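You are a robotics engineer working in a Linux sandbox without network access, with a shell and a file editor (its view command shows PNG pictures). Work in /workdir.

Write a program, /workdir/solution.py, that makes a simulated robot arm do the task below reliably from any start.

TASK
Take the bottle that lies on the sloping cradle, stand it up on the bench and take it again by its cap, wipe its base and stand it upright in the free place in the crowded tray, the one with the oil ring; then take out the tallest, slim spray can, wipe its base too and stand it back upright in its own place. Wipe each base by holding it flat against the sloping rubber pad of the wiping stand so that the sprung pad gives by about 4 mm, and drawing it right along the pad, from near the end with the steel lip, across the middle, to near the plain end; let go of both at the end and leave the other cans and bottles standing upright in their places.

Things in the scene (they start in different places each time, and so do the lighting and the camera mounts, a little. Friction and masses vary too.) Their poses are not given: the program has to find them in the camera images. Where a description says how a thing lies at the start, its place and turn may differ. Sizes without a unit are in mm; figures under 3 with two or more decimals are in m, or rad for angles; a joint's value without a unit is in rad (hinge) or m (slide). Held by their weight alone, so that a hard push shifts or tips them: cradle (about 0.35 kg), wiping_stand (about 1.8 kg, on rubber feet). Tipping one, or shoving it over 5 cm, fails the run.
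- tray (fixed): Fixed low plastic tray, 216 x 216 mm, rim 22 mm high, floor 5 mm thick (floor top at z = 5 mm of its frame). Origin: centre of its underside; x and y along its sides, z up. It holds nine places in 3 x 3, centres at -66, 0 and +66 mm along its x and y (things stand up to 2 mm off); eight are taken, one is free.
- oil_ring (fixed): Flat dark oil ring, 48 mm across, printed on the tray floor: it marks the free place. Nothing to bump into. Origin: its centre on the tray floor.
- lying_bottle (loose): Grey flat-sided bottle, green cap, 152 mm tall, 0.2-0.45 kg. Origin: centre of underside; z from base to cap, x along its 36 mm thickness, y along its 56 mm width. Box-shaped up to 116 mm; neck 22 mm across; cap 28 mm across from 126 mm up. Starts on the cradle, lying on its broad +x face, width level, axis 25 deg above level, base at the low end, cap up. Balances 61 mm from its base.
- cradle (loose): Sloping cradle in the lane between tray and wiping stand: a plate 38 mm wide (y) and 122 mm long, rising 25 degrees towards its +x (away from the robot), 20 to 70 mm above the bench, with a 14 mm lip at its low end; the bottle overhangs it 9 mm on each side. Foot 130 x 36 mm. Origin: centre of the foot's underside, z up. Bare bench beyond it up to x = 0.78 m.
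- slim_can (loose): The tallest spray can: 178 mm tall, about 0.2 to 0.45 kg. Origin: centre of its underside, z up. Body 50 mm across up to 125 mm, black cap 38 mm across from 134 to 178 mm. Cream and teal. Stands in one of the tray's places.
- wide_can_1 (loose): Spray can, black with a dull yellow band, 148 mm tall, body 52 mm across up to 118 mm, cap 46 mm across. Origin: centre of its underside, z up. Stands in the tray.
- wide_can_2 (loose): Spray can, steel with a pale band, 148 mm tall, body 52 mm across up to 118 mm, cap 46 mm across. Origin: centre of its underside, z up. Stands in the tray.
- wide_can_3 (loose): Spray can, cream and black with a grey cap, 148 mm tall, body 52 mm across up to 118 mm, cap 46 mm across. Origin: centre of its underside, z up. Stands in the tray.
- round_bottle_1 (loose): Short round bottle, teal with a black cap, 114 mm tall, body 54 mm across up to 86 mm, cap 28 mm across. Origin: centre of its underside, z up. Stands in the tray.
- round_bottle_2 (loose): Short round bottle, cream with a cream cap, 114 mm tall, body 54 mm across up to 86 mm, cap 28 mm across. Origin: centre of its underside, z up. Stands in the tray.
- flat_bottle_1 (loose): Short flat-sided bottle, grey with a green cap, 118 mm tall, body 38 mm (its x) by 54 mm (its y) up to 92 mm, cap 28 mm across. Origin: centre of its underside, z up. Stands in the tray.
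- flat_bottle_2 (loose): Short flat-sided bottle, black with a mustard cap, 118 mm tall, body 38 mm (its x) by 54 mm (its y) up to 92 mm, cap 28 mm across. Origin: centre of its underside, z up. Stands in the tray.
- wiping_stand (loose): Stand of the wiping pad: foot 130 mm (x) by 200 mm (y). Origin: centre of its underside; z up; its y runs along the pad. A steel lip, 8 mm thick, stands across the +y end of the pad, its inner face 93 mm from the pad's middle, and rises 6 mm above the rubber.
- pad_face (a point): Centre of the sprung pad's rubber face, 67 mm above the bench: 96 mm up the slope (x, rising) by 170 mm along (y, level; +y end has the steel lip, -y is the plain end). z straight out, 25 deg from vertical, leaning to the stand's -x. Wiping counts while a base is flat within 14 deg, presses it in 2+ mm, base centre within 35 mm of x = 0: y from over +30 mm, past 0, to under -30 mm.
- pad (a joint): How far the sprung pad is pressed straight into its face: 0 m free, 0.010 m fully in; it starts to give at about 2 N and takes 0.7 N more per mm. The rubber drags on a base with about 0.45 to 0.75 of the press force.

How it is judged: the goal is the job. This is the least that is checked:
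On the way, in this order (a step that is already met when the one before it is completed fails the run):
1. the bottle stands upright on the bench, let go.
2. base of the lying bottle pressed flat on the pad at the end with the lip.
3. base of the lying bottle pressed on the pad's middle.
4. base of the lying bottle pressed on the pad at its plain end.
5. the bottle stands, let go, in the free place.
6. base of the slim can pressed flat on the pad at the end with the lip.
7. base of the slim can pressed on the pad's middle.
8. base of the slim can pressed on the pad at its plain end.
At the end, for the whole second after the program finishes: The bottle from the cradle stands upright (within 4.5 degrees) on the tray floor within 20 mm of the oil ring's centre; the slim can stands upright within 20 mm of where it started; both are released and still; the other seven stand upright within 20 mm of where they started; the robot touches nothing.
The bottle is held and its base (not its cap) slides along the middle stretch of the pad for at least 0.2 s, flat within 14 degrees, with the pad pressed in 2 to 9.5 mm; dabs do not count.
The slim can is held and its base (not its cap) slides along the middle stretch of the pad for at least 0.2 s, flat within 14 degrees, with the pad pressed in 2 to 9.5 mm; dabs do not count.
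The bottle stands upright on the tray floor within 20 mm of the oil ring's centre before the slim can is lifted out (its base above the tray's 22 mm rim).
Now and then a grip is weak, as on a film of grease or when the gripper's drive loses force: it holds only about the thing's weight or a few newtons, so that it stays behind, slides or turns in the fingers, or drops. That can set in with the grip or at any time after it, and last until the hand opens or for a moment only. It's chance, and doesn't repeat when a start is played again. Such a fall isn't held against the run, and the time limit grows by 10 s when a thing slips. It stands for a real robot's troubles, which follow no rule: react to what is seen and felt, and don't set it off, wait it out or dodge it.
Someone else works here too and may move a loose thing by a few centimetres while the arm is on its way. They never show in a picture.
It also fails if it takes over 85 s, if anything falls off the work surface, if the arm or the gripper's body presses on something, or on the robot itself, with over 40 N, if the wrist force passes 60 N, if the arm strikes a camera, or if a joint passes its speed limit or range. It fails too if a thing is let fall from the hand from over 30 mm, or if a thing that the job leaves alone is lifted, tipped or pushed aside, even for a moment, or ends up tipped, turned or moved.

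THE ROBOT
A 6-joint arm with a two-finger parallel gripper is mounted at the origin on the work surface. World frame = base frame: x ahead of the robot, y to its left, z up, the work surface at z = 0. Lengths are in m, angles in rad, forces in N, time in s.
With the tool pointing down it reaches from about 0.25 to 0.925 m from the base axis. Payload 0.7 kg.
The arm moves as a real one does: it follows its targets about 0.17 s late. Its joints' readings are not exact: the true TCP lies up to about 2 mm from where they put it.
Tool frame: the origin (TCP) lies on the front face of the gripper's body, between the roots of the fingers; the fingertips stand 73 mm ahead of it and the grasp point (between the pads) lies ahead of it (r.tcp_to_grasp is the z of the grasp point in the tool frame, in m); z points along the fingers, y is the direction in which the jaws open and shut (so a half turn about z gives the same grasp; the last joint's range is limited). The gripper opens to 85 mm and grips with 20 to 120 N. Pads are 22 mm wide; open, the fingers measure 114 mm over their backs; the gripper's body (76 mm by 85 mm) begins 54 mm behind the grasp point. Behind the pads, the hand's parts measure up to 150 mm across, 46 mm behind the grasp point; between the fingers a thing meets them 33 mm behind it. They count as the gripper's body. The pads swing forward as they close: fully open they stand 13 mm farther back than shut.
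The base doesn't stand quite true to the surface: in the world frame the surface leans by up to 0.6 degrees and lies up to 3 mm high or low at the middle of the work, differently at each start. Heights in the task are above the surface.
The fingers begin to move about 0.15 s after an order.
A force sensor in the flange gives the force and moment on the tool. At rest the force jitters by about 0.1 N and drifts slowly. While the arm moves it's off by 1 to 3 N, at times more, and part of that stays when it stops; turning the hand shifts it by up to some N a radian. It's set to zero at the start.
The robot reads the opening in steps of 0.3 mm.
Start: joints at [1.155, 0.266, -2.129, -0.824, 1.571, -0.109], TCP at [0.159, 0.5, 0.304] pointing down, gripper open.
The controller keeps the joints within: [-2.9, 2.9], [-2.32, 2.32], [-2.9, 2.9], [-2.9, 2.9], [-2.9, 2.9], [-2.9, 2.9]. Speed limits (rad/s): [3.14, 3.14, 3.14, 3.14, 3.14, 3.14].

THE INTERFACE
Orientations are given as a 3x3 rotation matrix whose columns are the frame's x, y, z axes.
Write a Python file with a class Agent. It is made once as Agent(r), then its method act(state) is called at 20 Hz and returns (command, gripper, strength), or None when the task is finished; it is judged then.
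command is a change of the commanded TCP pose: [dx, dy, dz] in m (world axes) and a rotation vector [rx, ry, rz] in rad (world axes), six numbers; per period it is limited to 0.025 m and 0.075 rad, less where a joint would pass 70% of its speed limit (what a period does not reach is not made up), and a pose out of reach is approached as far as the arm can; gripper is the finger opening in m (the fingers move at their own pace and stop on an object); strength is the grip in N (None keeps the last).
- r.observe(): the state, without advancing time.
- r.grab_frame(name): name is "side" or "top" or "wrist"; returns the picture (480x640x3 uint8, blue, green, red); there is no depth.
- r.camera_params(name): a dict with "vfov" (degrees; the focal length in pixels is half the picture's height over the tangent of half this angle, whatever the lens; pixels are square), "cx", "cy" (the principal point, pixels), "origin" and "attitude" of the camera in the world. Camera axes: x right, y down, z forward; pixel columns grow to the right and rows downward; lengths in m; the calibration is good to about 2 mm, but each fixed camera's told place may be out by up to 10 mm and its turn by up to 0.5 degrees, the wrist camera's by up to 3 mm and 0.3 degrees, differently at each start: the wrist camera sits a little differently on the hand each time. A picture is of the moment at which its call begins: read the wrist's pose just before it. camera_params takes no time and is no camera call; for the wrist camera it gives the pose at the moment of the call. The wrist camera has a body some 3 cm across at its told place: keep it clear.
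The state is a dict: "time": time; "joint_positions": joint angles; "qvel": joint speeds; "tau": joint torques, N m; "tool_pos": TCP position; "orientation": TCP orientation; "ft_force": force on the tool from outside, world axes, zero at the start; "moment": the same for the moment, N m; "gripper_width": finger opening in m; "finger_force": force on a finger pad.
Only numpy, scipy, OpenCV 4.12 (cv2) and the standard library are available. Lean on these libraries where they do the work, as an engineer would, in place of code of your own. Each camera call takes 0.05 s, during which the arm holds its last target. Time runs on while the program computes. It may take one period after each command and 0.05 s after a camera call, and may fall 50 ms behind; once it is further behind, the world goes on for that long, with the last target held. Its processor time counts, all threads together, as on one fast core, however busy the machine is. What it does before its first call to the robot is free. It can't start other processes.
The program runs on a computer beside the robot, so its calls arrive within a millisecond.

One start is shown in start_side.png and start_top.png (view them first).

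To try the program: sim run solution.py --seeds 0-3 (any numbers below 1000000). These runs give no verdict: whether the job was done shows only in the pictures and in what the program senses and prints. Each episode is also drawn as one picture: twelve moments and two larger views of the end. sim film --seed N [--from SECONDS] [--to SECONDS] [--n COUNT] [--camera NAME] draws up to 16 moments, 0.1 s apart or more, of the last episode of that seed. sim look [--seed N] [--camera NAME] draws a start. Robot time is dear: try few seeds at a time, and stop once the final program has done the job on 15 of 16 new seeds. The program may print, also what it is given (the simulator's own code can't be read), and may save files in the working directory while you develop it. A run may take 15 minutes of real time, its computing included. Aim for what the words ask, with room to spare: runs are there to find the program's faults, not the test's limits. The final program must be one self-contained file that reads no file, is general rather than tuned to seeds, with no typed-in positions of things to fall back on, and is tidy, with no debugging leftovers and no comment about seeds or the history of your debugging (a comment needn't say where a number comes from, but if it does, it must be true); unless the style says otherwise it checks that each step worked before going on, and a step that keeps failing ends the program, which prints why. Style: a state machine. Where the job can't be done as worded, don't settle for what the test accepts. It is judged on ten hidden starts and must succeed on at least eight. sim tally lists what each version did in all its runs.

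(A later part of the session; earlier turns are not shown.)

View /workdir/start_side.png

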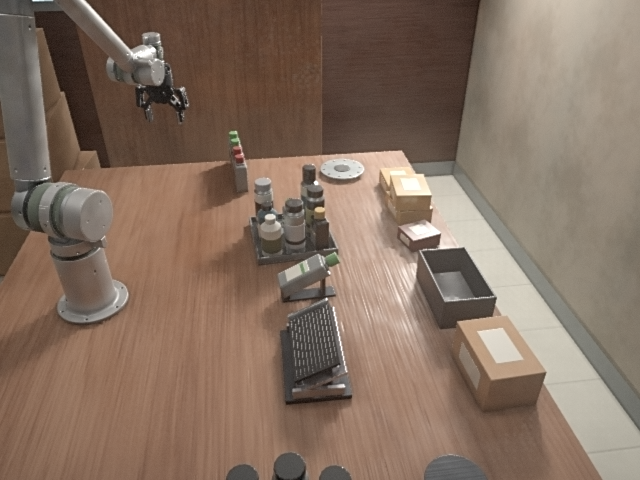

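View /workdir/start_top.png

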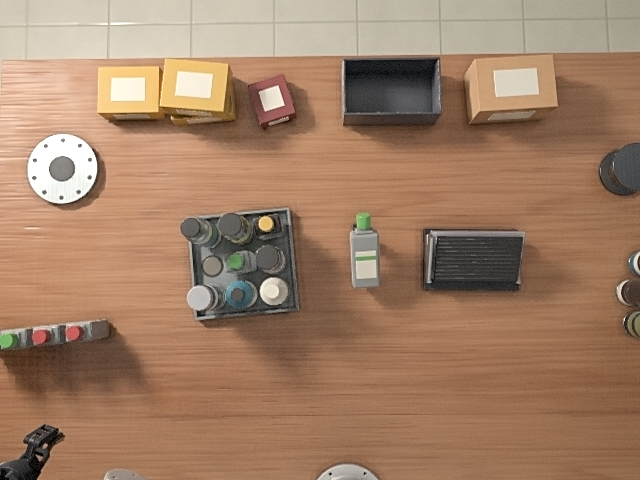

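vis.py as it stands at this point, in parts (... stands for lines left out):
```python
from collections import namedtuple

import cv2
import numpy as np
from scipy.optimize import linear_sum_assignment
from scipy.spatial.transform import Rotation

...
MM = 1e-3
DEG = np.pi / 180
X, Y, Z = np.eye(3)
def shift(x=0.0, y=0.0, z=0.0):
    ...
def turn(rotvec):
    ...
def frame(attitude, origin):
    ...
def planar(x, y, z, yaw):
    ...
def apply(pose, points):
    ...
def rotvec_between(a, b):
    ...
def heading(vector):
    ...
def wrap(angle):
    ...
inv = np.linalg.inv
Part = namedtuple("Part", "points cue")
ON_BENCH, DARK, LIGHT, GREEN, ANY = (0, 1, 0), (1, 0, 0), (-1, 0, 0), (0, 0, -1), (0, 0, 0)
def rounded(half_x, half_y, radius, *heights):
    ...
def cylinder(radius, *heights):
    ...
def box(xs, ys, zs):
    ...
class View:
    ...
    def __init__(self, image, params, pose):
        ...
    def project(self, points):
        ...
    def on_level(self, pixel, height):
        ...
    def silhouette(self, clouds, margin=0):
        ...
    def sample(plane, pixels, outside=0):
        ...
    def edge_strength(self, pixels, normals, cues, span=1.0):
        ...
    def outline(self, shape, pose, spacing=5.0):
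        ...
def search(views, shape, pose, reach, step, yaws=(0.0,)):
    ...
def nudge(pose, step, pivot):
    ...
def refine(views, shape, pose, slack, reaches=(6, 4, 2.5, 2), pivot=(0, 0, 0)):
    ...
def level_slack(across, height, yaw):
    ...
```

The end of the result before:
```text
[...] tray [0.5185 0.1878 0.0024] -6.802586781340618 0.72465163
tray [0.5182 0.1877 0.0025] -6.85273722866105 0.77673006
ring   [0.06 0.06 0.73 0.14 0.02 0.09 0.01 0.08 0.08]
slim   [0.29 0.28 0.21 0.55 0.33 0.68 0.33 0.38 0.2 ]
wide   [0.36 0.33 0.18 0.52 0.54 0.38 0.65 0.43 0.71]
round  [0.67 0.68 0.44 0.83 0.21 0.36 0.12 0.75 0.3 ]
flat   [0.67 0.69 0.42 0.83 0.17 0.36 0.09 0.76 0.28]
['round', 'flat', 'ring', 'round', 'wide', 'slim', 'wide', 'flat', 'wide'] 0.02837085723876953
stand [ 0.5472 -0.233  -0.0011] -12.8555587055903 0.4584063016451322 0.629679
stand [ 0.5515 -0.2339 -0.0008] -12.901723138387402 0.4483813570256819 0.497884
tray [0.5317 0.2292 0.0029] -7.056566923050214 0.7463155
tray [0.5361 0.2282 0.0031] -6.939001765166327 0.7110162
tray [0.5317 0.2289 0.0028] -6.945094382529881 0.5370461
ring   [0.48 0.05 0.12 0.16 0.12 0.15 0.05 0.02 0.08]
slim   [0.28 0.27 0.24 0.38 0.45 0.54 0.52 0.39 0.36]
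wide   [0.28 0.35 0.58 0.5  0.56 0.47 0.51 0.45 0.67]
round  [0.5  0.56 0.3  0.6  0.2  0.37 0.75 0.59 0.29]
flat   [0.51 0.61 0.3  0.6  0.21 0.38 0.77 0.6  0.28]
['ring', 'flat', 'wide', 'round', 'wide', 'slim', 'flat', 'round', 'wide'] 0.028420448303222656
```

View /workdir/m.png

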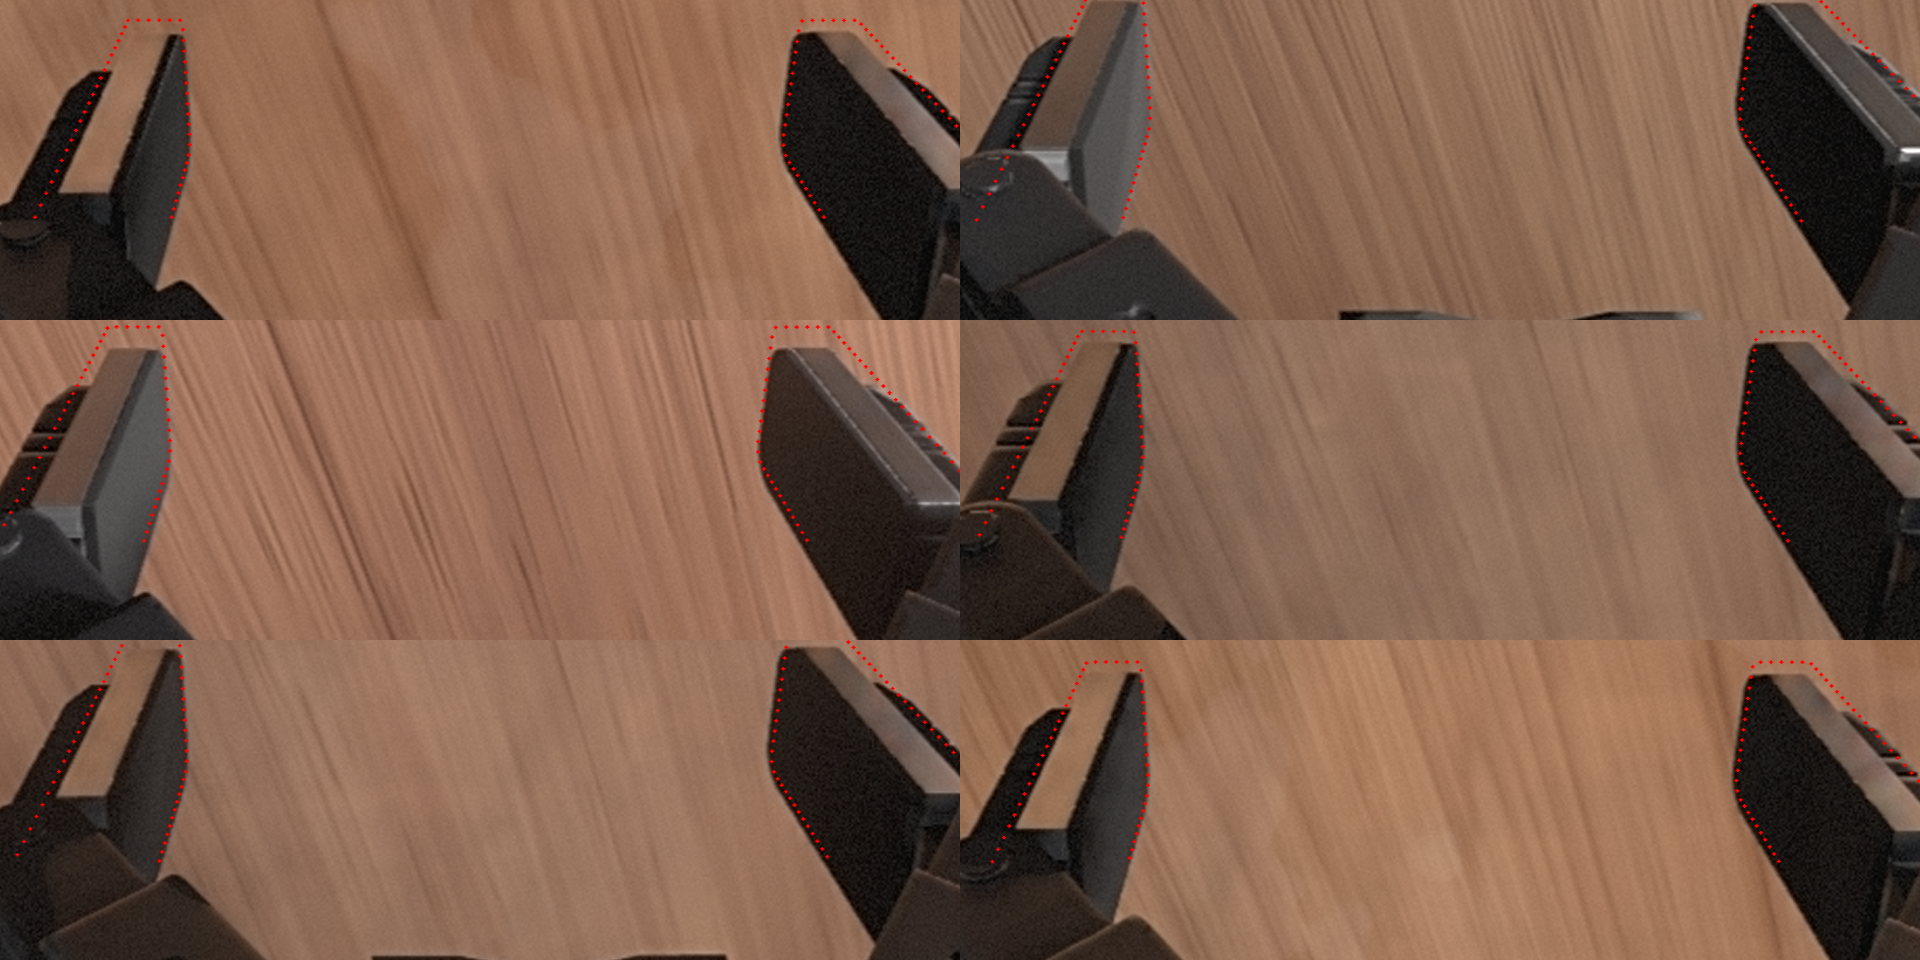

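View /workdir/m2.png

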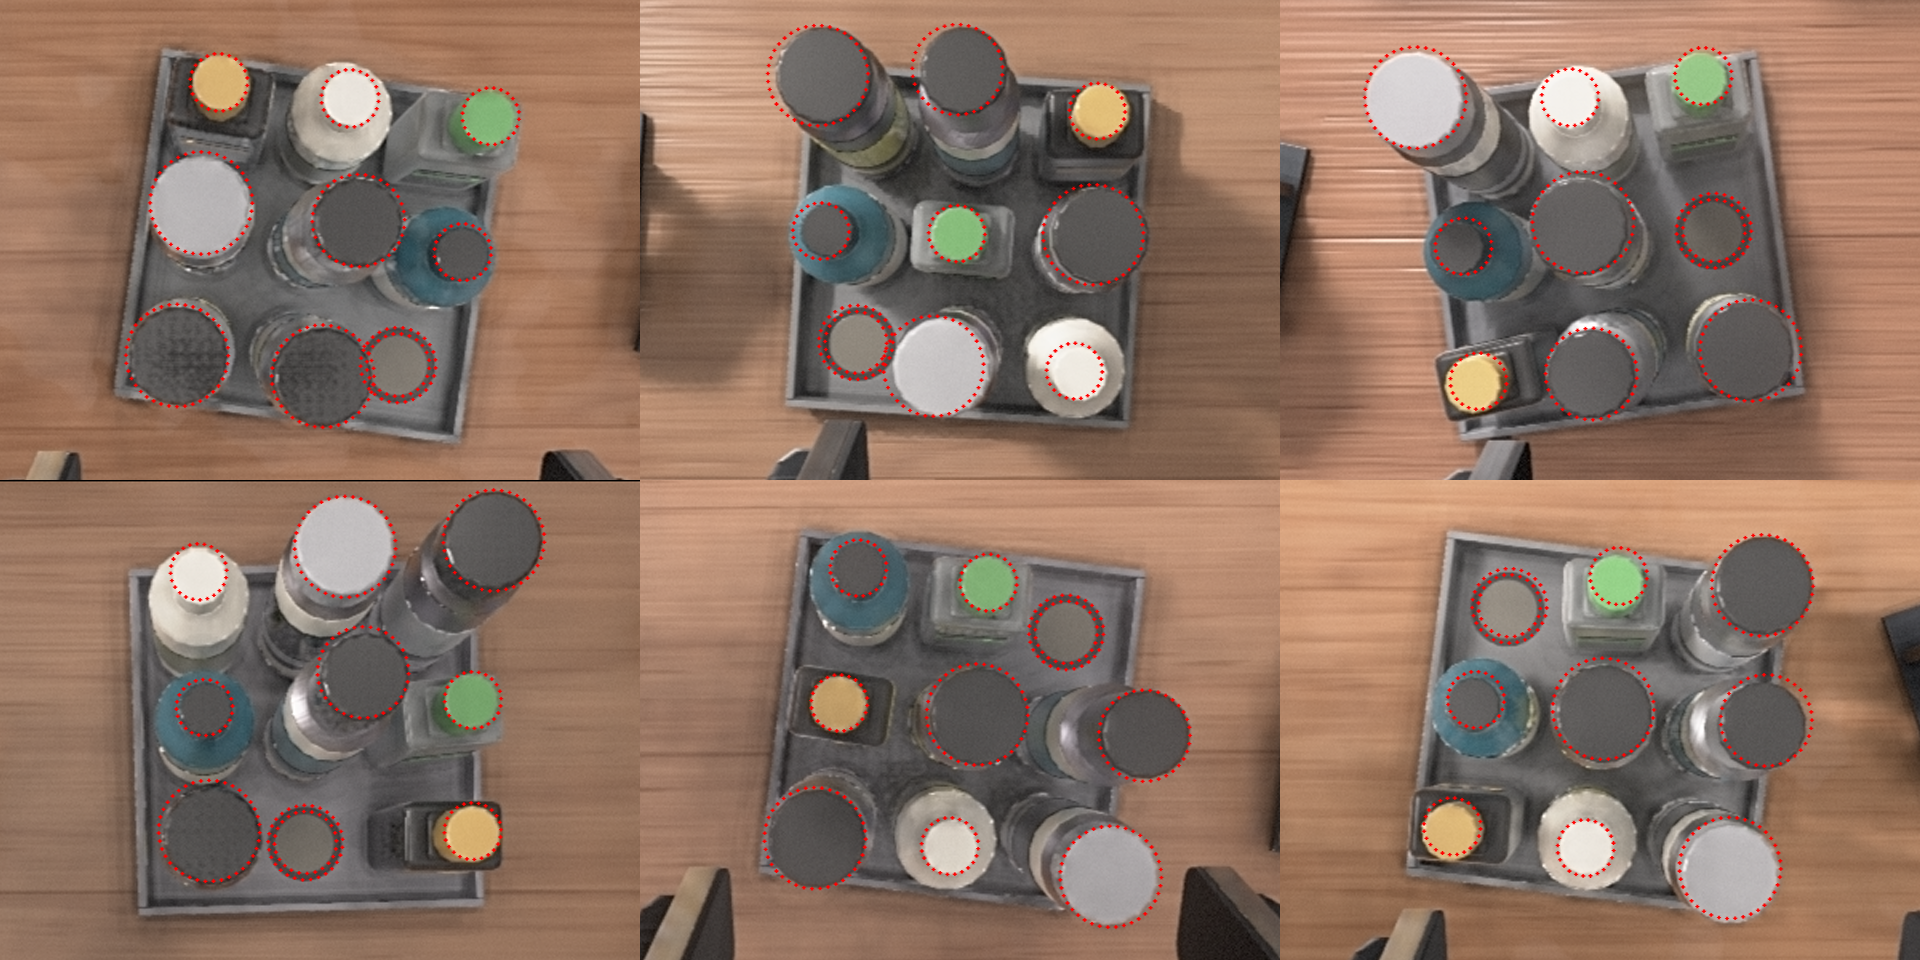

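```bash
cd /workdir; cat > part2.py <<'E'


# ---------------------------------------------------------------- the things

SLOPE = 25 * DEG
PAD_FACE = shift(z=0.067) @ turn(-Y * SLOPE)
PAD_PRELOAD, PAD_RATE, PRESS = 2.0, 700.0, 4 * MM
WIPE_FROM, WIPE_TO = 52 * MM, -55 * MM
TRAY_FLOOR, TRAY_PITCH = 5 * MM, 66 * MM

TRAY = [Part(box((-108, 108), (-108, 108), (0, 22)), ON_BENCH)]
RING = [Part(cylinder(20, 0), LIGHT), Part(cylinder(24, 0), DARK)]
STAND = [Part(apply(PAD_FACE, box((-48, 48), (93, 101), (-10, 6))), ON_BENCH),
         Part(apply(PAD_FACE, box((-48, 48), (-85, 85), (0,))), DARK),
         Part(apply(PAD_FACE, box((-55, 55), (-92, 92), (-20, -11))), ON_BENCH),
         Part(box((-65, 65), (-100, 100), (2, 10)), ON_BENCH)]

# An upright obstacle: a rounded rectangle (mm) from the bench up to a height (mm).
Block = namedtuple("Block", "pose half_x half_y radius top")

# What the tray holds, in mm: count, cap radius, height, body radius, body height.
Kind = namedtuple("Kind", "count cap_radius height body_radius body_height")
KINDS = {"slim": Kind(1, 19, 178, 25, 134), "wide": Kind(3, 23, 148, 26, 125), "short": Kind(4, 14, 116, 29, 98)}

# A thing to be wiped. cap_hold and body_hold are the heights on it at which it is gripped.
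Thing = namedtuple("Thing", "name shape height cap_width cap_hold body_hold half_x half_y")
BOTTLE = Thing("bottle", [Part(cylinder(14, 126, 152), GREEN), Part(rounded(18, 28, 4, 0, 114), ON_BENCH)],
               0.152, 0.028, 0.143, 0.065, 0.018, 0.028)
CAN = Thing("slim can", [Part(cylinder(18.5, 134, 178), ANY), Part(cylinder(25, 0, 125), ANY)],
            0.178, 0.038, 0.158, 0.075, 0.025, 0.025)
BOTTLE_ON_CRADLE = shift(-0.062, 0, 0.035) @ turn(Y * (np.pi / 2 - SLOPE))


def points_of(thing):
    return np.vstack([part.points for part in thing.shape])


def distance_to(blocks, points):
    """For each point, a lower bound on its distance to the nearest block."""
    nearest = np.full(points.shape[:-1], np.inf)
    for block in blocks:
        local = (points - block.pose[:3, 3]) @ block.pose[:3, :3] / MM
        dx = abs(local[..., 0]) - block.half_x + block.radius
        dy = abs(local[..., 1]) - block.half_y + block.radius
        level = np.hypot(np.maximum(dx, 0), np.maximum(dy, 0)) + np.minimum(np.maximum(dx, dy), 0) - block.radius
        nearest = np.minimum(nearest, np.maximum(level, local[..., 2] - block.top) * MM)
    return nearest


def find_footprints(view):
    """Rough poses of tray, stand and cradle from above, and blocks for everything else in reach."""
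    cell = 5 * MM
    grid = np.stack(np.meshgrid(np.arange(0.15, 0.79, cell), np.arange(-0.6, 0.6, cell), 0.03, indexing="ij"), -1)
    grid = grid[:, :, 0]
    taken = np.clip(1.5 - 2.5 * view.sample(view.cues, view.project(grid), (0, 1, 0))[..., 1], 0, 1)
    u, v = np.mgrid[-30:31, -30:31] * cell / MM
    poses = []
    for name, half_x, half_y in (("tray", 108, 108), ("wiping stand", 62, 100), ("lying bottle", 66, 28)):
        best = 0.0, None
        for yaw in np.arange(-44, 45, 4) * DEG:
            out = np.maximum(abs(u * np.cos(yaw) + v * np.sin(yaw)) - half_x,
                             abs(v * np.cos(yaw) - u * np.sin(yaw)) - half_y)
            inside, around = out < 0, (out > 0) & (out < 20)
            match = cv2.filter2D(taken, -1, (inside / inside.sum() - around / around.sum()).astype(np.float32))
            if match.max() > best[0]:
                best = match.max(), planar(*grid.reshape(-1, 3)[match.argmax(), :2], 0, yaw)
        if best[0] < 0.55:
            raise Setback(f"the {name} is not to be seen")
        poses.append(best[1])
        taken[distance_to([Block(best[1], half_x + 25, half_y + 25, 0, 99)], grid) < 0] = 0
    clutter = []
    for contour in cv2.findContours((taken > 0.8).astype(np.uint8), cv2.RETR_EXTERNAL, cv2.CHAIN_APPROX_NONE)[0]:
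        if cv2.contourArea(contour) > 20:
            centre, size, angle = cv2.minAreaRect(grid[contour[:, 0, 1], contour[:, 0, 0], :2].astype(np.float32))
            clutter.append(Block(planar(*centre, 0, angle * DEG), size[0] / 2 / MM, size[1] / 2 / MM, 0, 160))
    return poses, clutter


def read_tray(views, tray):
    """What stands in each of the tray's nine places: a list of (kind or "ring", pose)."""
    places = [tray @ shift(i * TRAY_PITCH, j * TRAY_PITCH, TRAY_FLOOR) for i in (-1, 0, 1) for j in (-1, 0, 1)]
    shapes = {name: [Part(cylinder(kind.cap_radius - 0.5, kind.height), ANY)] for name, kind in KINDS.items()}
    shapes["ring"] = RING
    fits = {name: [search(views, shape, place, 3 * MM, 1.5 * MM) for place in places]
            for name, shape in shapes.items()}
    names = ["ring"] + [name for name, kind in KINDS.items() for _ in range(kind.count)]
    scores = np.array([[score for _, score in fits[name]] for name in names])
    contents = []
    for row, place in zip(*linear_sum_assignment(scores, maximize=True)):
        name = names[row]
        if scores[row, place] < 0.25:
            raise Setback(f"no {name} is to be seen in the tray")
        slack = level_slack(3 * MM, 1.5 * MM, 0)
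        contents.append((name, refine(views, shapes[name], fits[name][place][0], slack, (3, 2, 2))[0]))
    return contents


# ---------------------------------------------------------------- the arm

SHOULDER_HEIGHT, UPPER_ARM, FOREARM, WRIST_LINK, WRIST_ASIDE, HAND_LENGTH = 0.2548, 0.4607, 0.3437, 0.1673, 0.0572, 0.1433
TOOL_AT_ZERO = np.array([[0, -1, 0], [0, 0, -1], [1, 0, 0.0]])
JOINT_RANGE = np.array([2.8, 2.2, 2.7, 2.8, 2.7, 2.8])
POINT_DOWN = np.diag([1.0, -1, -1, 1])
FULLY_OPEN = 0.085
PERIOD = 0.05


def forward(q):
    """Tool pose, and the centres of the spheres that cover forearm and wrist."""
    base = turn(Z * q[0])[:3, :3]
    pitches = np.array([q[1], q[1] - q[2], q[1] - q[2] + q[3]])
    links = np.c_[np.sin(pitches), np.zeros(3), np.cos(pitches)] * [[UPPER_ARM], [FOREARM], [WRIST_LINK]]
    elbow, knuckle, wrist = Z * SHOULDER_HEIGHT + np.cumsum(links, 0)
    aside = Y * WRIST_ASIDE
    attitude = base @ (turn(Y * pitches[2]) @ turn(Z * q[4]) @ turn(-Y * q[5]))[:3, :3] @ TOOL_AT_ZERO
    spheres = np.array([(elbow + 2 * knuckle) / 3, knuckle - aside, knuckle, knuckle + aside,
                        (knuckle + wrist) / 2 + aside, wrist + aside]) @ base.T
    tcp = spheres[-1] + HAND_LENGTH * attitude[:, 2]
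    return frame(attitude, tcp), np.vstack([spheres, (spheres[-1] + tcp) / 2])


def inverse(pose):
    """Joint angles, elbow up, for a tool pose; None if it is not comfortably in reach."""
    wrist = pose[:3, 3] - HAND_LENGTH * pose[:3, 2]
    radius = np.hypot(*wrist[:2])
    if radius < 0.1:
        return None
    q1 = heading(wrist) - np.arcsin(WRIST_ASIDE / radius)
    m = turn(-Z * q1)[:3, :3] @ pose[:3, :3] @ TOOL_AT_ZERO.T
    pitch, q5, q6 = np.arctan2(m[2, 1], -m[0, 1]), np.arccos(np.clip(m[1, 1], -1, 1)), -np.arctan2(m[1, 2], m[1, 0])
    out = np.sqrt(radius ** 2 - WRIST_ASIDE ** 2) - WRIST_LINK * np.sin(pitch)
    up = wrist[2] - SHOULDER_HEIGHT - WRIST_LINK * np.cos(pitch)
    cosine = (out ** 2 + up ** 2 - UPPER_ARM ** 2 - FOREARM ** 2) / (2 * UPPER_ARM * FOREARM)
    if abs(cosine) > 0.95 or out < 0.15 or q5 < 0.4:
        return None
    bend = np.arccos(cosine)
    q2 = np.arctan2(out, up) - np.arctan2(FOREARM * np.sin(bend), UPPER_ARM + FOREARM * cosine)
    q = np.array([q1, q2, -bend, wrap(pitch - q2 - bend), q5, q6])
    return q if (abs(q) < JOINT_RANGE).all() else None


def pad_setback(opening):
    """How far the pads stand back from where they are when shut."""
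    return 57.2 - np.sqrt(57.5 ** 2 - (opening / MM / 2 - 5.5) ** 2)


def finger_clouds(opening):
    """Convex point clouds in the tool frame: each side's fingertip and linkage."""
    half, back = opening / MM / 2, pad_setback(opening)
    clouds = []
    for side in (1, -1):
        clouds.append(np.vstack([box((-11, 0, 11), (side * half, side * (half + 7.5)), (73 - back, 55 - back)),
                                 box((-11, 0, 11), (side * half, side * (half + 14.5)), (48 - back, 35 - back))]))
        clouds.append(np.vstack([box((-19, 19), (side * half, side * (half + 12)), (34 - back,)),
                                 box((-14, 0, 14), (side * (half + 30),), (29 - back, 15 - back)),
                                 box((-19, 19), (side * 8, side * 68), (-10, -40))]))
    return clouds


def hand_points(opening):
    body = box((-38, 0, 38), (-42, 0, 42), (0, -50))
    camera = box((58, 98), (-35, 5), (-50, -90))
    return np.vstack(finger_clouds(opening) + [body, camera])


def open_fingertip(side):
    points = rounded(10, 25, 2.5, side * 42.6, side * 48.6)
    return Part(points[:, [0, 2, 1]] + Z * 33.5 * MM, (0.3, 1, 0))


def grip_pose(height, depth, roll, lean=0.0):
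    """The tool in a thing's frame: leaning from the thing's axis, which it meets depth ahead of the TCP."""
    return shift(z=height) @ turn(Z * roll) @ turn(-Y * lean) @ POINT_DOWN @ shift(z=-depth)


def raised(pose, height):
    return shift(z=height) @ pose


def backed(pose, distance):
    return pose @ shift(z=-distance)
E
cat > part3.py <<'E'


# ---------------------------------------------------------------- the job

class Setback(Exception):
    """A step did not work out."""


class Slip(Setback):
    """The thing in the hand has moved in the fingers, or left them."""


Pace = namedtuple("Pace", "speed acceleration spin spin_up")
EMPTY, LOADED, CAREFUL = Pace(0.45, 2.2, 1.4, 6.0), Pace(0.40, 1.2, 1.2, 3.5), Pace(0.15, 0.8, 0.6, 2.0)
JOINT_SPEED = 1.8
GRIP_FORCE = 90.0
BODY_LEAN = 65 * DEG
MAX_TRIES = 4


class Agent:
    """A state machine. Each state is a generator that yields commands and returns the next state."""

    def __init__(self, robot):
        self.robot = robot
        self.state = None
        self.target = None              # the commanded tool pose
        self.opening = FULLY_OPEN
        self.camera_error = np.zeros(3)
        self.tray = self.stand = self.cradle = None
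        self.clutter, self.contents = [], []
        self.thing = BOTTLE             # the thing being worked on
        self.pose = None                # where it is, when not held
        self.in_hand = None             # its pose in the tool frame, when held
        self.grip_width = None
        self.home = None                # the pose it is to have in the tray
        self.hand_at_home = None        # the hand's heading as it is put there
        self.wiped = False
        self.program = self.run()

    def act(self, state):
        self.state = state
        command = next(self.program, None)
        return None if command is None else (command, self.opening, GRIP_FORCE)

    def run(self):
        self.target = self.tool
        step, failures = self.survey, Counter()
        while step is not None:
            try:
                step = yield from step()
            except Setback as setback:
                name = f"{step.__name__} ({self.thing.name})"
                print(f"{self.state['time']:.1f} s, {name}: {setback}")
                failures[name] += 1
                if failures[name] >= MAX_TRIES:
                    print(f"Giving up: {name} keeps failing.")
                    return
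                return

    # ------------------------------------------------------------ sensing

    @property
    def tool(self):
        return frame(self.state["orientation"], self.state["tool_pos"])

    @property
    def force(self):
        return np.array(self.state["ft_force"])

    def look(self, camera="wrist"):
        """A picture in which fingers and held thing are marked as hiding what lies behind them."""
        self.state = self.robot.observe()
        params = self.robot.camera_params(camera)
        view = View(self.robot.grab_frame(camera), params, frame(params["attitude"], params["origin"]))
        if camera == "wrist":
            view.pose[:3, 3] += self.tool[:3, :3] @ self.camera_error
            clouds = finger_clouds(self.state["gripper_width"])
            view.hidden |= view.silhouette([apply(self.tool, cloud) for cloud in clouds], 6)
        return view

    def locate(self, view, shape, guess, reach, name, need=0.4, yaws=(-8, -4, 0, 4, 8)):
        pose, _ = search([view], shape, guess, reach, max(reach / 12, 1.5 * MM), np.array(yaws) * DEG)
        pose, support = refine([view], shape, pose, level_slack(6 * MM, 3 * MM, 4 * DEG * (len(yaws) > 1)))
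        self.note("locate", name, view, shape, pose, support, guess)
        if support < need:
            raise Setback(f"the {name} is not where it was expected")
        return pose

    def note(self, *a):
        pass

    def check_hold(self):
        """Measure how the thing sits in the hand, and return the picture."""
        view = self.look()
        local = copy(view)
        local.pose = inv(self.tool) @ view.pose
        self.note("hold", self.thing.name, local, self.thing.shape, self.in_hand, 0, self.in_hand)
        held = apply(self.tool @ self.in_hand, points_of(self.thing))
        view.hidden = view.hidden | view.silhouette([held], 6)
        return view

    # ------------------------------------------------------------ planning

    def blocks(self, without=()):
        """Everything that stands on the bench."""
        found = {"tray": [Block(self.tray, 108, 108, 0, 22)],
                 "stand": [Block(self.stand, 65, 101, 0, 60), Block(self.stand @ shift(0.02), 45, 101, 0, 98)],
                 "cradle": [Block(self.cradle, 68, 20, 0, 75)],
                 "clutter": self.clutter + [Block(shift(1.0), 220, 900, 0, 150)],
                 "contents": [], "thing": []}
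        for name, pose in self.contents:
            _, cap, height, body, shoulder = KINDS[name] if name in KINDS else (1, 14, 152, 30, 120)
            found["contents"] += [Block(pose, cap, cap, cap, height), Block(pose, body, body, body, shoulder)]
        if self.in_hand is None and self.pose is not None:
            points = apply(self.pose, points_of(self.thing))
            centre, size, angle = cv2.minAreaRect(points[:, :2].astype(np.float32))
            found["thing"] = [Block(planar(*centre, 0, angle * DEG), size[0] / 2 / MM, size[1] / 2 / MM, 0,
                                    points[:, 2].max() / MM)]
        return [block for name, blocks in found.items() if name not in without for block in blocks]

    def clearance(self, joints, blocks, opening, in_hand=None):
        """The least room that arm, hand and load have at any of a list of joint positions."""
        if any(q is None for q in joints):
            return -np.inf
        poses, spheres = zip(*map(forward, joints))
        hand, arm = np.vstack([apply(pose, hand_points(opening)) for pose in poses]), np.vstack(spheres)
        room = min(distance_to(blocks, hand).min(), hand[:, 2].min() + 0.01,
                   min(distance_to(blocks, arm).min(), arm[:, 2].min()) - 0.06)
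        if in_hand is not None:
            load = apply(in_hand, points_of(self.thing)[::2])
            room = min(room, distance_to(blocks, np.vstack([apply(pose, load) for pose in poses])).min())
        return room

    def effort(self, pose, start=None):
        """Roughly how long it takes to get to a pose."""
        q = inverse(pose)
        if q is None:
            return np.inf
        change = abs(q - (self.state["joint_positions"] if start is None else start))
        return change.max() + 0.2 * change.sum()

    def camera_over(self, point, height):
        """The tool pose that puts the wrist camera above a point, seeing it clear of the fingers."""
        params = self.robot.camera_params("wrist")
        mount = inv(self.tool) @ frame(params["attitude"], params["origin"])
        camera = planar(point[0], point[1], height, -np.pi / 2) @ POINT_DOWN @ turn(-X * 4 * DEG)
        return camera @ inv(mount)

    def plan_home(self, place):
        """Choose how thing and hand are turned in the tray so that both have the most room."""
        blocks = self.blocks(without=("stand", "cradle", "clutter", "thing"))
        around = [block._replace(top=999) for block in blocks if block.top != KINDS["slim"].height]
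        turns = [place @ turn(Z * yaw) for yaw in np.arange(0, 180, 15) * DEG]
        body = self.thing.shape[-1].points
        self.home = max(turns, key=lambda pose: np.sort(distance_to(around[1:], apply(pose, body)))[:8].mean())
        hand = hand_points(self.thing.cap_width + 0.018)

        def merit(yaw):
            tool = planar(*place[:3, 3], yaw) @ self.cap_grip(0)
            return min(distance_to(blocks, apply(tool, hand)).min(), 0.016) - 0.002 * abs(yaw)

        self.hand_at_home = max(np.arange(-90, 91, 7.5) * DEG, key=merit)
        self.note("plan", self.hand_at_home / DEG, merit(self.hand_at_home), heading(self.home[:, 0]) / DEG)

    def cap_grip(self, roll):
        return grip_pose(self.thing.cap_hold, self.robot.tcp_to_grasp, roll)

    def plan_standing(self):
        """The handiest tool pose at which the held thing stands upright on bare bench."""
        blocks = self.blocks()
        level = (self.tray[2, 3] + self.stand[2, 3]) / 2
        spots = np.array([(x, y, level) for x in np.arange(0.26, 0.5, 0.02) for y in np.arange(-0.3, 0.31, 0.04)])
        spots = spots[(distance_to(blocks, spots) > 0.10) & (np.hypot(*spots.T[:2]) > 0.33)]
        spots = sorted(spots, key=lambda spot: np.linalg.norm(spot - self.target[:3, 3]))[:30]
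        tools = [planar(*spot, yaw) @ inv(self.in_hand) for spot in spots for yaw in np.arange(0, 360, 15) * DEG]
        for effort, tool in sorted(((self.effort(tool), tool) for tool in tools), key=lambda pair: pair[0]):
            if effort == np.inf:
                break
            poses = tool, raised(tool, 0.04), backed(tool, 0.06), raised(backed(tool, 0.06), 0.1)
            if self.clearance([inverse(pose) for pose in poses], blocks, FULLY_OPEN) > 0.025:
                return tool
        raise Setback("there is no room to stand it on the bench")

    # ------------------------------------------------------------ moving

    def command(self, pose):
        """One period: order a pose, then see that a held thing is still between the fingers."""
        step = np.r_[pose[:3, 3] - self.target[:3, 3], rotvec_between(self.target, pose)]
        self.target = pose
        yield step
        if self.grip_width is not None and abs(self.state["gripper_width"] - self.grip_width) > 4 * MM:
            raise Slip("the fingers have lost their hold")

    def wait(self, seconds):
        """Hold still; returns the mean force."""
        forces = []
        for _ in range(round(seconds / PERIOD)):
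            yield from self.command(self.target)
            forces.append(self.force)
        return np.mean(forces, 0)

    def settle(self):
        for _ in range(12):
            yield from self.command(self.target)
            if abs(np.array(self.state["qvel"])).max() < 0.02:
                break

    def follow(self, path, pace, limit=25.0):
        """Run smoothly along path(0..1), and stop if the force changes by more than the limit."""
        knots = [path(s) for s in np.linspace(0, 1, 7)]
        joints = [inverse(pose) for pose in knots]
        if any(q is None for q in joints):
            raise Setback("the way leads out of reach")
        length = 6 * max(np.linalg.norm(b[:3, 3] - a[:3, 3]) for a, b in zip(knots, knots[1:]))
        angle = 6 * max(np.linalg.norm(rotvec_between(a, b)) for a, b in zip(knots, knots[1:]))
        sweep = 6 * abs(np.diff(joints, axis=0)).max()
        cruise = max(length / pace.speed, angle / pace.spin, sweep / JOINT_SPEED, 1e-3)
        push = max(length / pace.acceleration, angle / pace.spin_up, 1e-4)
        ramp = min(push / cruise, np.sqrt(push))
        count = int(np.ceil((push / ramp + ramp) / PERIOD))
        times = (np.arange(count) + 0.5) * PERIOD
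        speeds = np.minimum(np.minimum(times, count * PERIOD - times), ramp)
        before = self.force
        for s in np.cumsum(speeds) / speeds.sum():
            yield from self.command(path(s))
            if np.linalg.norm(self.force - before) > limit:
                yield from self.halt()
                raise Setback("something is in the way")

    def slide(self, goal, pace, limit=25.0):
        """Move in a straight line."""
        start = self.target
        step = np.r_[goal[:3, 3] - start[:3, 3], rotvec_between(start, goal)]
        yield from self.follow(lambda s: nudge(start, s * step, start[:3, 3]), pace, limit)

    def travel(self, goal):
        """Move in joint space, going over the top of whatever is in the way, and come to rest."""
        blocks, start = self.blocks(), self.target
        opening = self.state["gripper_width"]
        ends = [self.clearance([inverse(pose)], blocks, opening, self.in_hand) for pose in (start, goal)]
        for height in np.arange(min(start[2, 3], goal[2, 3]), 0.6, 0.03):
            stops = [start] + [raised(pose, max(height - pose[2, 3], 0)) for pose in (start, goal)] + [goal]
            joints = [inverse(pose) for pose in stops]
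            if any(q is None for q in joints):
                continue
            room = self.clearance(np.linspace(joints[1], joints[2], 16), blocks, opening, self.in_hand)
            if room > min(0.02, max(min(ends), 0.012) - 2 * MM):
                break
        else:
            raise Setback("there is no clear way there")
        pace = EMPTY if self.in_hand is None else LOADED
        yield from self.slide(stops[1], pace)
        yield from self.follow(lambda s: forward(joints[1] + s * (joints[2] - joints[1]))[0], pace)
        yield from self.slide(goal, pace)
        yield from self.settle()

    def halt(self):
        """Take the commanded pose back to where the arm is."""
        gap = self.tool[:3, 3] - self.target[:3, 3]
        start, count = self.target, int(np.linalg.norm(gap) / 0.02) + 1
        for i in range(count):
            yield from self.command(shift(*gap * (i + 1) / count) @ start)

    def feel(self, direction, distance, threshold, speed=0.014):
        """Creep along a direction until something pushes back. Returns the force before the touch."""
        start, recent = self.target, deque([self.force], 8)
        for gone in np.arange(1, distance / (speed * PERIOD)) * speed * PERIOD:
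            yield from self.command(shift(*direction * gone) @ start)
            free = np.median(recent, 0)
            if (free - self.force) @ direction > threshold:
                yield from self.halt()
                return free
            recent.append(self.force)
        raise Setback("nothing is felt where the surface should be")

    def set_fingers(self, opening):
        self.opening = opening
        widths = deque(maxlen=3)
        for i in range(40):
            yield from self.command(self.target)
            widths.append(self.state["gripper_width"])
            if abs(widths[-1] - opening) < 2 * MM or (i > 5 and np.ptp(widths) < 0.4 * MM):
                break

    def close_on(self, width, grip):
        yield from self.set_fingers(0.0)
        found = self.state["gripper_width"]
        if abs(found - width) > 4 * MM:
            raise Setback(f"the fingers closed to {found / MM:.0f} mm, not {width / MM:.0f} mm")
        self.grip_width, self.in_hand = found, inv(grip)

    def let_go(self, opening):
        self.pose, self.in_hand, self.grip_width = self.tool @ self.in_hand, None, None
        yield from self.set_fingers(opening)

    def lower_onto(self, tool):
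        """Bring the held thing down until it rests, which is expected at the given tool pose."""
        yield from self.slide(raised(tool, 8 * MM), CAREFUL, limit=6.0)
        yield from self.settle()
        yield from self.feel(-Z, 0.025, 1.8)
        self.note("touch", (self.tool[2, 3] - tool[2, 3]) / MM)

    # ------------------------------------------------------------ states

    def survey(self):
        """Find the things from above, and how the wrist camera sits from where it sees the fingers."""
        (self.tray, self.stand, self.cradle), self.clutter = find_footprints(self.look("top"))
        self.pose = self.cradle @ BOTTLE_ON_CRADLE
        view = self.look()
        view.pose = inv(self.tool) @ view.pose
        view.hidden[4:430, 4:-4] = 0
        fingers = [open_fingertip(1), open_fingertip(-1)]
        seen, _ = search([view], fingers, np.eye(4), 4 * MM, 0.5 * MM)
        seen, support = refine([view], fingers, seen, np.diag([3, 3, 1, 0, 0, 0])[:3] * MM)
        self.note("locate", "fingers", view, fingers, seen, support, np.eye(4))
        if support > 0.35:
            self.camera_error = -seen[:3, 3] * (1, 1, 0)
        yield from self.wait(PERIOD)
        return self.map_tray

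    def map_tray(self):
        """Look at the tray from two places and tell what stands where."""
        views = []
        for aside in (0.05, -0.05):
            yield from self.travel(self.camera_over(self.tray[:3, 3] + Y * aside, 0.5))
            views.append(self.look())
        tray, _ = search(views[:1], TRAY, self.tray, 0.036, 3 * MM, np.arange(-4, 5, 2) * DEG)
        tray, support = refine(views, TRAY, tray, level_slack(8 * MM, 4 * MM, 4 * DEG))
        self.note("locate", "tray", views[0], TRAY, tray, support, self.tray)
        if support < 0.4:
            raise Setback("the tray's rim is not to be seen")
        (_, ring), *self.contents = read_tray(views, tray)
        self.note("tray", views, ring, self.contents, tray)
        self.tray = tray
        self.plan_home(ring)
        return self.take_by_body

    def take_by_body(self):
        """Grip the lying thing across its body, near where it balances."""
        grip = grip_pose(self.thing.body_hold, 0.06, 0, BODY_LEAN)
        yield from self.travel(backed(self.pose @ grip, 0.13))
        for standoff, reach in ((0.06, 0.06), (0.0, 0.045)):
            self.pose = self.locate(self.look(), self.thing.shape, self.pose, reach, self.thing.name)
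            self.cradle = self.pose @ inv(BOTTLE_ON_CRADLE)
            yield from self.slide(backed(self.pose @ grip, standoff), LOADED, limit=10.0)
            yield from self.settle()
        yield from self.close_on(2 * self.thing.half_y, grip)
        self.check_hold()
        yield from self.slide(raised(self.target, 0.06) @ shift(), LOADED)
        yield from self.settle()
        self.check_hold()
        return self.stand_on_bench

    def stand_on_bench(self):
        """Turn the held thing upright, stand it on the bench and let go."""
        tool = self.plan_standing()
        yield from self.travel(raised(tool, 0.03))
        self.check_hold()
        yield from self.lower_onto(tool)
        yield from self.let_go(FULLY_OPEN)
        yield from self.slide(backed(self.target, 0.06), EMPTY)
        return self.take_by_cap

    def take_by_cap(self):
        """Grip the standing thing by its cap from above, turned as it will be needed in the tray."""
        thing = self.thing
        if thing is BOTTLE:
            roll = self.hand_at_home - heading(self.home[:, 0])
            grip = min((self.cap_grip(roll + half) for half in (0, np.pi)), key=lambda g: self.effort(self.pose @ g))
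        else:
            grip = self.cap_grip(self.hand_at_home - heading(self.pose[:, 0]))
        self.opening = FULLY_OPEN
        yield from self.travel(raised(self.pose @ grip, 0.06))
        if thing is BOTTLE:
            self.pose = self.locate(self.look(), thing.shape, self.pose, 0.045, thing.name)
        else:
            self.pose = self.locate(self.look(), thing.shape, self.pose, 0.006, thing.name, yaws=(0,))
            self.home = self.pose
        self.opening = thing.cap_width + 0.018
        yield from self.slide(raised(self.pose @ grip, 0.045), LOADED)
        yield from self.slide(self.pose @ grip, CAREFUL, limit=6.0)
        yield from self.settle()
        yield from self.close_on(thing.cap_width, grip)
        self.check_hold()
        yield from self.slide(raised(self.target, 0.02), CAREFUL)
        yield from self.settle()
        self.check_hold()
        if thing is CAN:
            yield from self.slide(raised(self.target, 0.155), LOADED)
        return self.wipe

    def on_pad(self, along, above):
        """The tool pose that holds the base flat over the pad, with the jaws along the stroke."""
        roll = heading(inv(self.in_hand)[:, 0])
        return self.stand @ PAD_FACE @ shift(0, along, above) @ turn(-Z * roll) @ inv(self.in_hand)

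    def wipe(self):
        """Press the base on the pad near the lip and draw it to the plain end."""
        yield from self.travel(self.on_pad(0.02, 0.075))
        self.stand = self.locate(self.check_hold(), STAND, self.stand, 0.06, "wiping stand", need=0.3)
        yield from self.slide(self.on_pad(WIPE_FROM, 0.022), LOADED, limit=6.0)
        yield from self.settle()
        self.stand = self.locate(self.check_hold(), STAND, self.stand, 0.04, "wiping stand", need=0.3)
        normal = (self.stand @ PAD_FACE)[:3, 2]
        yield from self.slide(self.on_pad(WIPE_FROM, 0.009), CAREFUL, limit=6.0)
        yield from self.settle()
        free = yield from self.feel(-normal, 0.025, 1.5)
        touch = self.target
        self.note("touch", (self.tool[:3, 3] - self.on_pad(WIPE_FROM, 0)[:3, 3]) @ normal / MM)
        yield from self.slide(shift(*-normal * PRESS) @ touch, CAREFUL)
        yield from self.settle()
        press = ((yield from self.wait(0.15)) - free) @ normal
        self.note("press", press)
        stroke = self.stand[:3, 1] * (WIPE_TO - WIPE_FROM)
        yield from self.slide(shift(*stroke) @ self.target, Pace(0.07, 0.3, 1, 1), limit=12.0)
        yield from self.settle()
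        self.note("press", (self.force - free) @ normal)
        self.check_hold()
        yield from self.slide(shift(*normal * 0.05) @ self.target, LOADED)
        yield from self.settle()
        self.check_hold()
        self.wiped = True
        return self.put_in_tray

    def put_in_tray(self):
        """Lower the thing into its place, let go and rise clear."""
        options = [self.home @ turn(Z * half) @ inv(self.in_hand) for half in (0, np.pi)]
        tool = min(options, key=lambda pose: abs(wrap(heading(pose[:, 0]) - self.hand_at_home)))
        tallest = max(KINDS[name].height if name in KINDS else 152 for name, _ in self.contents) * MM
        yield from self.travel(raised(tool, tallest + 0.022))
        self.check_hold()
        yield from self.lower_onto(tool)
        self.check_hold()
        yield from self.let_go(self.thing.cap_width + 0.018)
        yield from self.slide(raised(self.target, 0.08), LOADED)
        yield from self.settle()
        self.locate(self.look(), self.thing.shape, self.pose, 0.006, self.thing.name, need=0, yaws=(0,))
        if self.thing is CAN:
            return None
        slim = next(pose for name, pose in self.contents if name == "slim")
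        self.contents = [entry for entry in self.contents if entry[0] != "slim"] + [("bottle", self.pose)]
        self.thing, self.pose, self.wiped = CAN, slim, False
        self.plan_home(slim)
        return self.take_by_cap
E
cat > rec.py <<'E'


import pickle, time as _t
np.set_printoptions(precision=1, suppress=True, linewidth=160)
_Base = Agent
class Agent(_Base):
    def __init__(s, r):
        s.L = []; s.N = []; s.key = None; s.cur=None
        _Base.__init__(s, r)
    def note(s, kind, *a):
        t = s.state['time']
        pk = lambda v: (v.image, v.pose.copy(), v.focal, v.centre, np.packbits(v.hidden))
        if kind in ('locate', 'hold'):
            name, v, shape, pose, sup, guess = a
            if s.key is None: s.key = int(v.image.sum() % 100000)
            s.N.append((kind, t, name, pk(v), [tuple(p) for p in shape], pose, sup, guess, s.tool, s.state['gripper_width']))
            if kind == 'locate' or sup: print(f'  {t:.1f} {kind} {name} sup {sup:.2f} at', pose[:3, 3] / MM, 'moved', (pose - guess)[:3, 3] / MM, rotvec_between(guess, pose) / DEG)
        elif kind == 'tray':
            s.N.append((kind, t, [pk(v) for v in a[0]], *a[1:]))
            print('  tray', [(n, (apply(inv(a[3]), p[:3, 3]) / MM).round().astype(int).tolist()) for n, p in [('ring', a[1])] + a[2]])
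        else: print(f'  {t:.1f}', kind, np.array(a))
    def act(s, st):
        try: out = _Base.act(s, st)
        except Exception:
            import traceback; print(traceback.format_exc()); out = None
        g = s.program.gi_yieldfrom; n = g.__name__ if g is not None else None
        if n != s.cur: s.cur = n; print(f"{st['time']:.1f} >> {n}")
        s.L.append(dict(st, target=s.target, step=n, held=s.grip_width, opening=s.opening))
        if out is None or (st['time'] > 84 and len(s.L) % 20 == 0):
            pickle.dump((s.L, s.N), open(f'/workdir/d/r{s.key}.pkl', 'wb')); print('key', s.key)
        return out
E
cat > mk.sh <<'E'
cat vis.py part2.py part3.py > core.py; cat core.py rec.py > dev.py
E
sed -i 's/^from collections import namedtuple/from collections import Counter, deque, namedtuple\nfrom copy import copy/' vis.py; sh mk.sh
cat > t5.py <<'E'
from core import *
import pickle
L=pickle.load(open('d/kin.pkl','rb'))
for l in L[::25]:
    T=frame(l['orientation'],l['tool_pos']);print(abs(forward(l['joint_positions'])[0]-T).max(),inverse(T)-l['joint_positions'])
E
python3 t5.py
```

```text
3.495954422233494e-05 [-7.66511374e-05  1.41047032e-05 -4.41030143e-05 -5.82074821e-05
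 -1.01305788e-07 -7.66510706e-05]
3.4020178700994164e-05 [-9.82473047e-05  8.60249403e-06 -6.20954248e-05 -6.34826098e-05
  1.12027923e-05 -9.78728309e-05]
7.055645597286997e-05 [-6.16809698e-05  1.04720107e-04  2.41157634e-04  1.31260146e-04
 -2.29910097e-05 -5.74696511e-05]
4.902978947826653e-05 [-1.48396354e-04  1.12056833e-05  2.06185988e-05  4.21432715e-05
  5.52575572e-06 -1.51862504e-04]
7.558258986070654e-05 [-1.27350131e-04  7.87410711e-05  1.30643363e-04  7.03607413e-05
 -5.06119275e-05 -1.18309776e-04]
```

```bash
cd /workdir; sim run dev.py --seeds 0-1
```

```text
seed 0: ran (10.93 s, 0.13 s of it while the program computed)
  peaks (forces smoothed over 0.04 s; joint_speed as a share of its limit): {'wrist_N': 9.68, 'joint_speed': 0.25}
  printed:
      0.1 locate fingers sup 0.51 at [-1.8  1.5 -1.8] moved [-1.8  1.5 -1.8] [0. 0. 0.]
    0.0 >> survey
    0.2 >> map_tray
      2.7 locate tray sup 0.76 at [544.4 182.3   7.1] moved [-5.6  2.3  7.1] [ 0.   0.  -0.1]
      tray [('ring', [-66, -67, 5]), ('slim', [0, -1, 4]), ('wide', [1, 65, 5]), ('wide', [-67, 65, 4]), ('wide', [-67, 0, 4]), ('short', [0, -65, 5]), ('short', [65, 66, 5]), ('short', [67, 1, 5]), ('short', [67, -67, 5])]
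      2.7 plan [45.   0.  -8.1]
    2.7 >> take_by_body
      3.9 locate bottle sup 0.78 at [472.4 -46.2  37.3] moved [-3.  -3.3  2.3] [-0.  0.  2.]
      4.8 locate bottle sup 0.68 at [472.6 -46.2  38.8] moved [ 0.2 -0.   1.4] [-0. -0.  0.]
    7.0 >> stand_on_bench
    9.6 s, stand_on_bench (bottle): the way leads out of reach
    9.6 >> None
    key 11884
seed 1: ran (53.35 s, 0.2 s of it while the program computed)
  peaks (forces smoothed over 0.04 s; joint_speed as a share of its limit): {'wrist_N': 8.91, 'joint_speed': 0.5}
  printed:
      0.2 locate fingers sup 0.52 at [-1.3 -1.5 -1.4] moved [-1.3 -1.5 -1.4] [0. 0. 0.]
    0.0 >> survey
    0.3 >> map_tray
      3.6 locate tray sup 0.72 at [ 541.1 -185.3    3.1] moved [  6.1 -15.3   3.1] [ 0.   0.  -0.1]
      tray [('ring', [1, -66, 5]), ('slim', [-63, 0, 5]), ('wide', [69, 67, 5]), ('wide', [-65, -66, 4]), ('wide', [2, 0, 5]), ('short', [-66, 66, 5]), ('short', [69, -65, 5]), ('short', [3, 66, 5]), ('short', [67, 1, 5])]
      3.6 plan [52.5  0.   7.9]
    3.6 >> take_by_body
      5.2 locate bottle sup 0.67 at [483.6  57.1  35.1] moved [  9.2 -15.8   0.1] [-0.   0.  -0.1]
      6.0 locate bottle sup 0.64 at [483.3  57.3  36.4] moved [-0.3  0.2  1.3] [ 0.  -0.  -0.1]
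    8.2 >> stand_on_bench
      12.8 touch [-0.7]
    13.7 >> take_by_cap
      16.2 locate bottle sup 0.63 at [378.3 180.6  -1.6] moved [-2.4  0.7 -2.7] [ 0.   0.  -3.1]
    18.4 >> wipe
      20.2 locate wiping stand sup 0.52 at [551.8 296.1   0.3] moved [  6.8 -18.9   0.3] [ 0.   0.  -2.1]
      21.1 locate wiping stand sup 0.53 at [551.8 295.9   1. ] moved [ 0.  -0.2  0.8] [ 0.   0.  -0.1]
      22.6 touch [-2.9]
      23.1 press [3.7]
      25.1 press [3.3]
    26.0 >> put_in_tray
      31.6 touch [-4.1]
      32.8 locate bottle sup 0.32 at [ 552.5 -250.9    3.9] moved [0.3 0.  0.2] [0. 0. 0.]
      32.8 plan [-37.5   0.   22.9]
    32.8 >> take_by_cap
      34.7 locate slim can sup 0.86 at [ 478.1 -193.1    4.8] moved [-0.9  0.5 -3.4] [0. 0. 0.]
    37.7 >> wipe
      40.3 locate wiping stand sup 0.55 at [551.6 296.2   0.6] moved [-0.2  0.3 -0.4] [ 0.  0. -0.]
      41.1 locate wiping stand sup 0.52 at [551.8 296.    0.8] moved [ 0.2 -0.2  0.2] [0.  0.  0.1]
      42.7 touch [-1.4]
      43.2 press [3.8]
      45.2 press [4.]
    46.0 >> put_in_tray
      50.8 touch [1.2]
      52.0 locate slim can sup 0.84 at [ 479.6 -193.8    3.6] moved [ 0.  -0.  -2.4] [0. 0. 0.]
    52.0 >> None
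    key 76121
seed 0 drawn, picture: /workdir/pics/film_12_0.png
seed 1 drawn, picture: /workdir/pics/film_12_1.png
2 run
```

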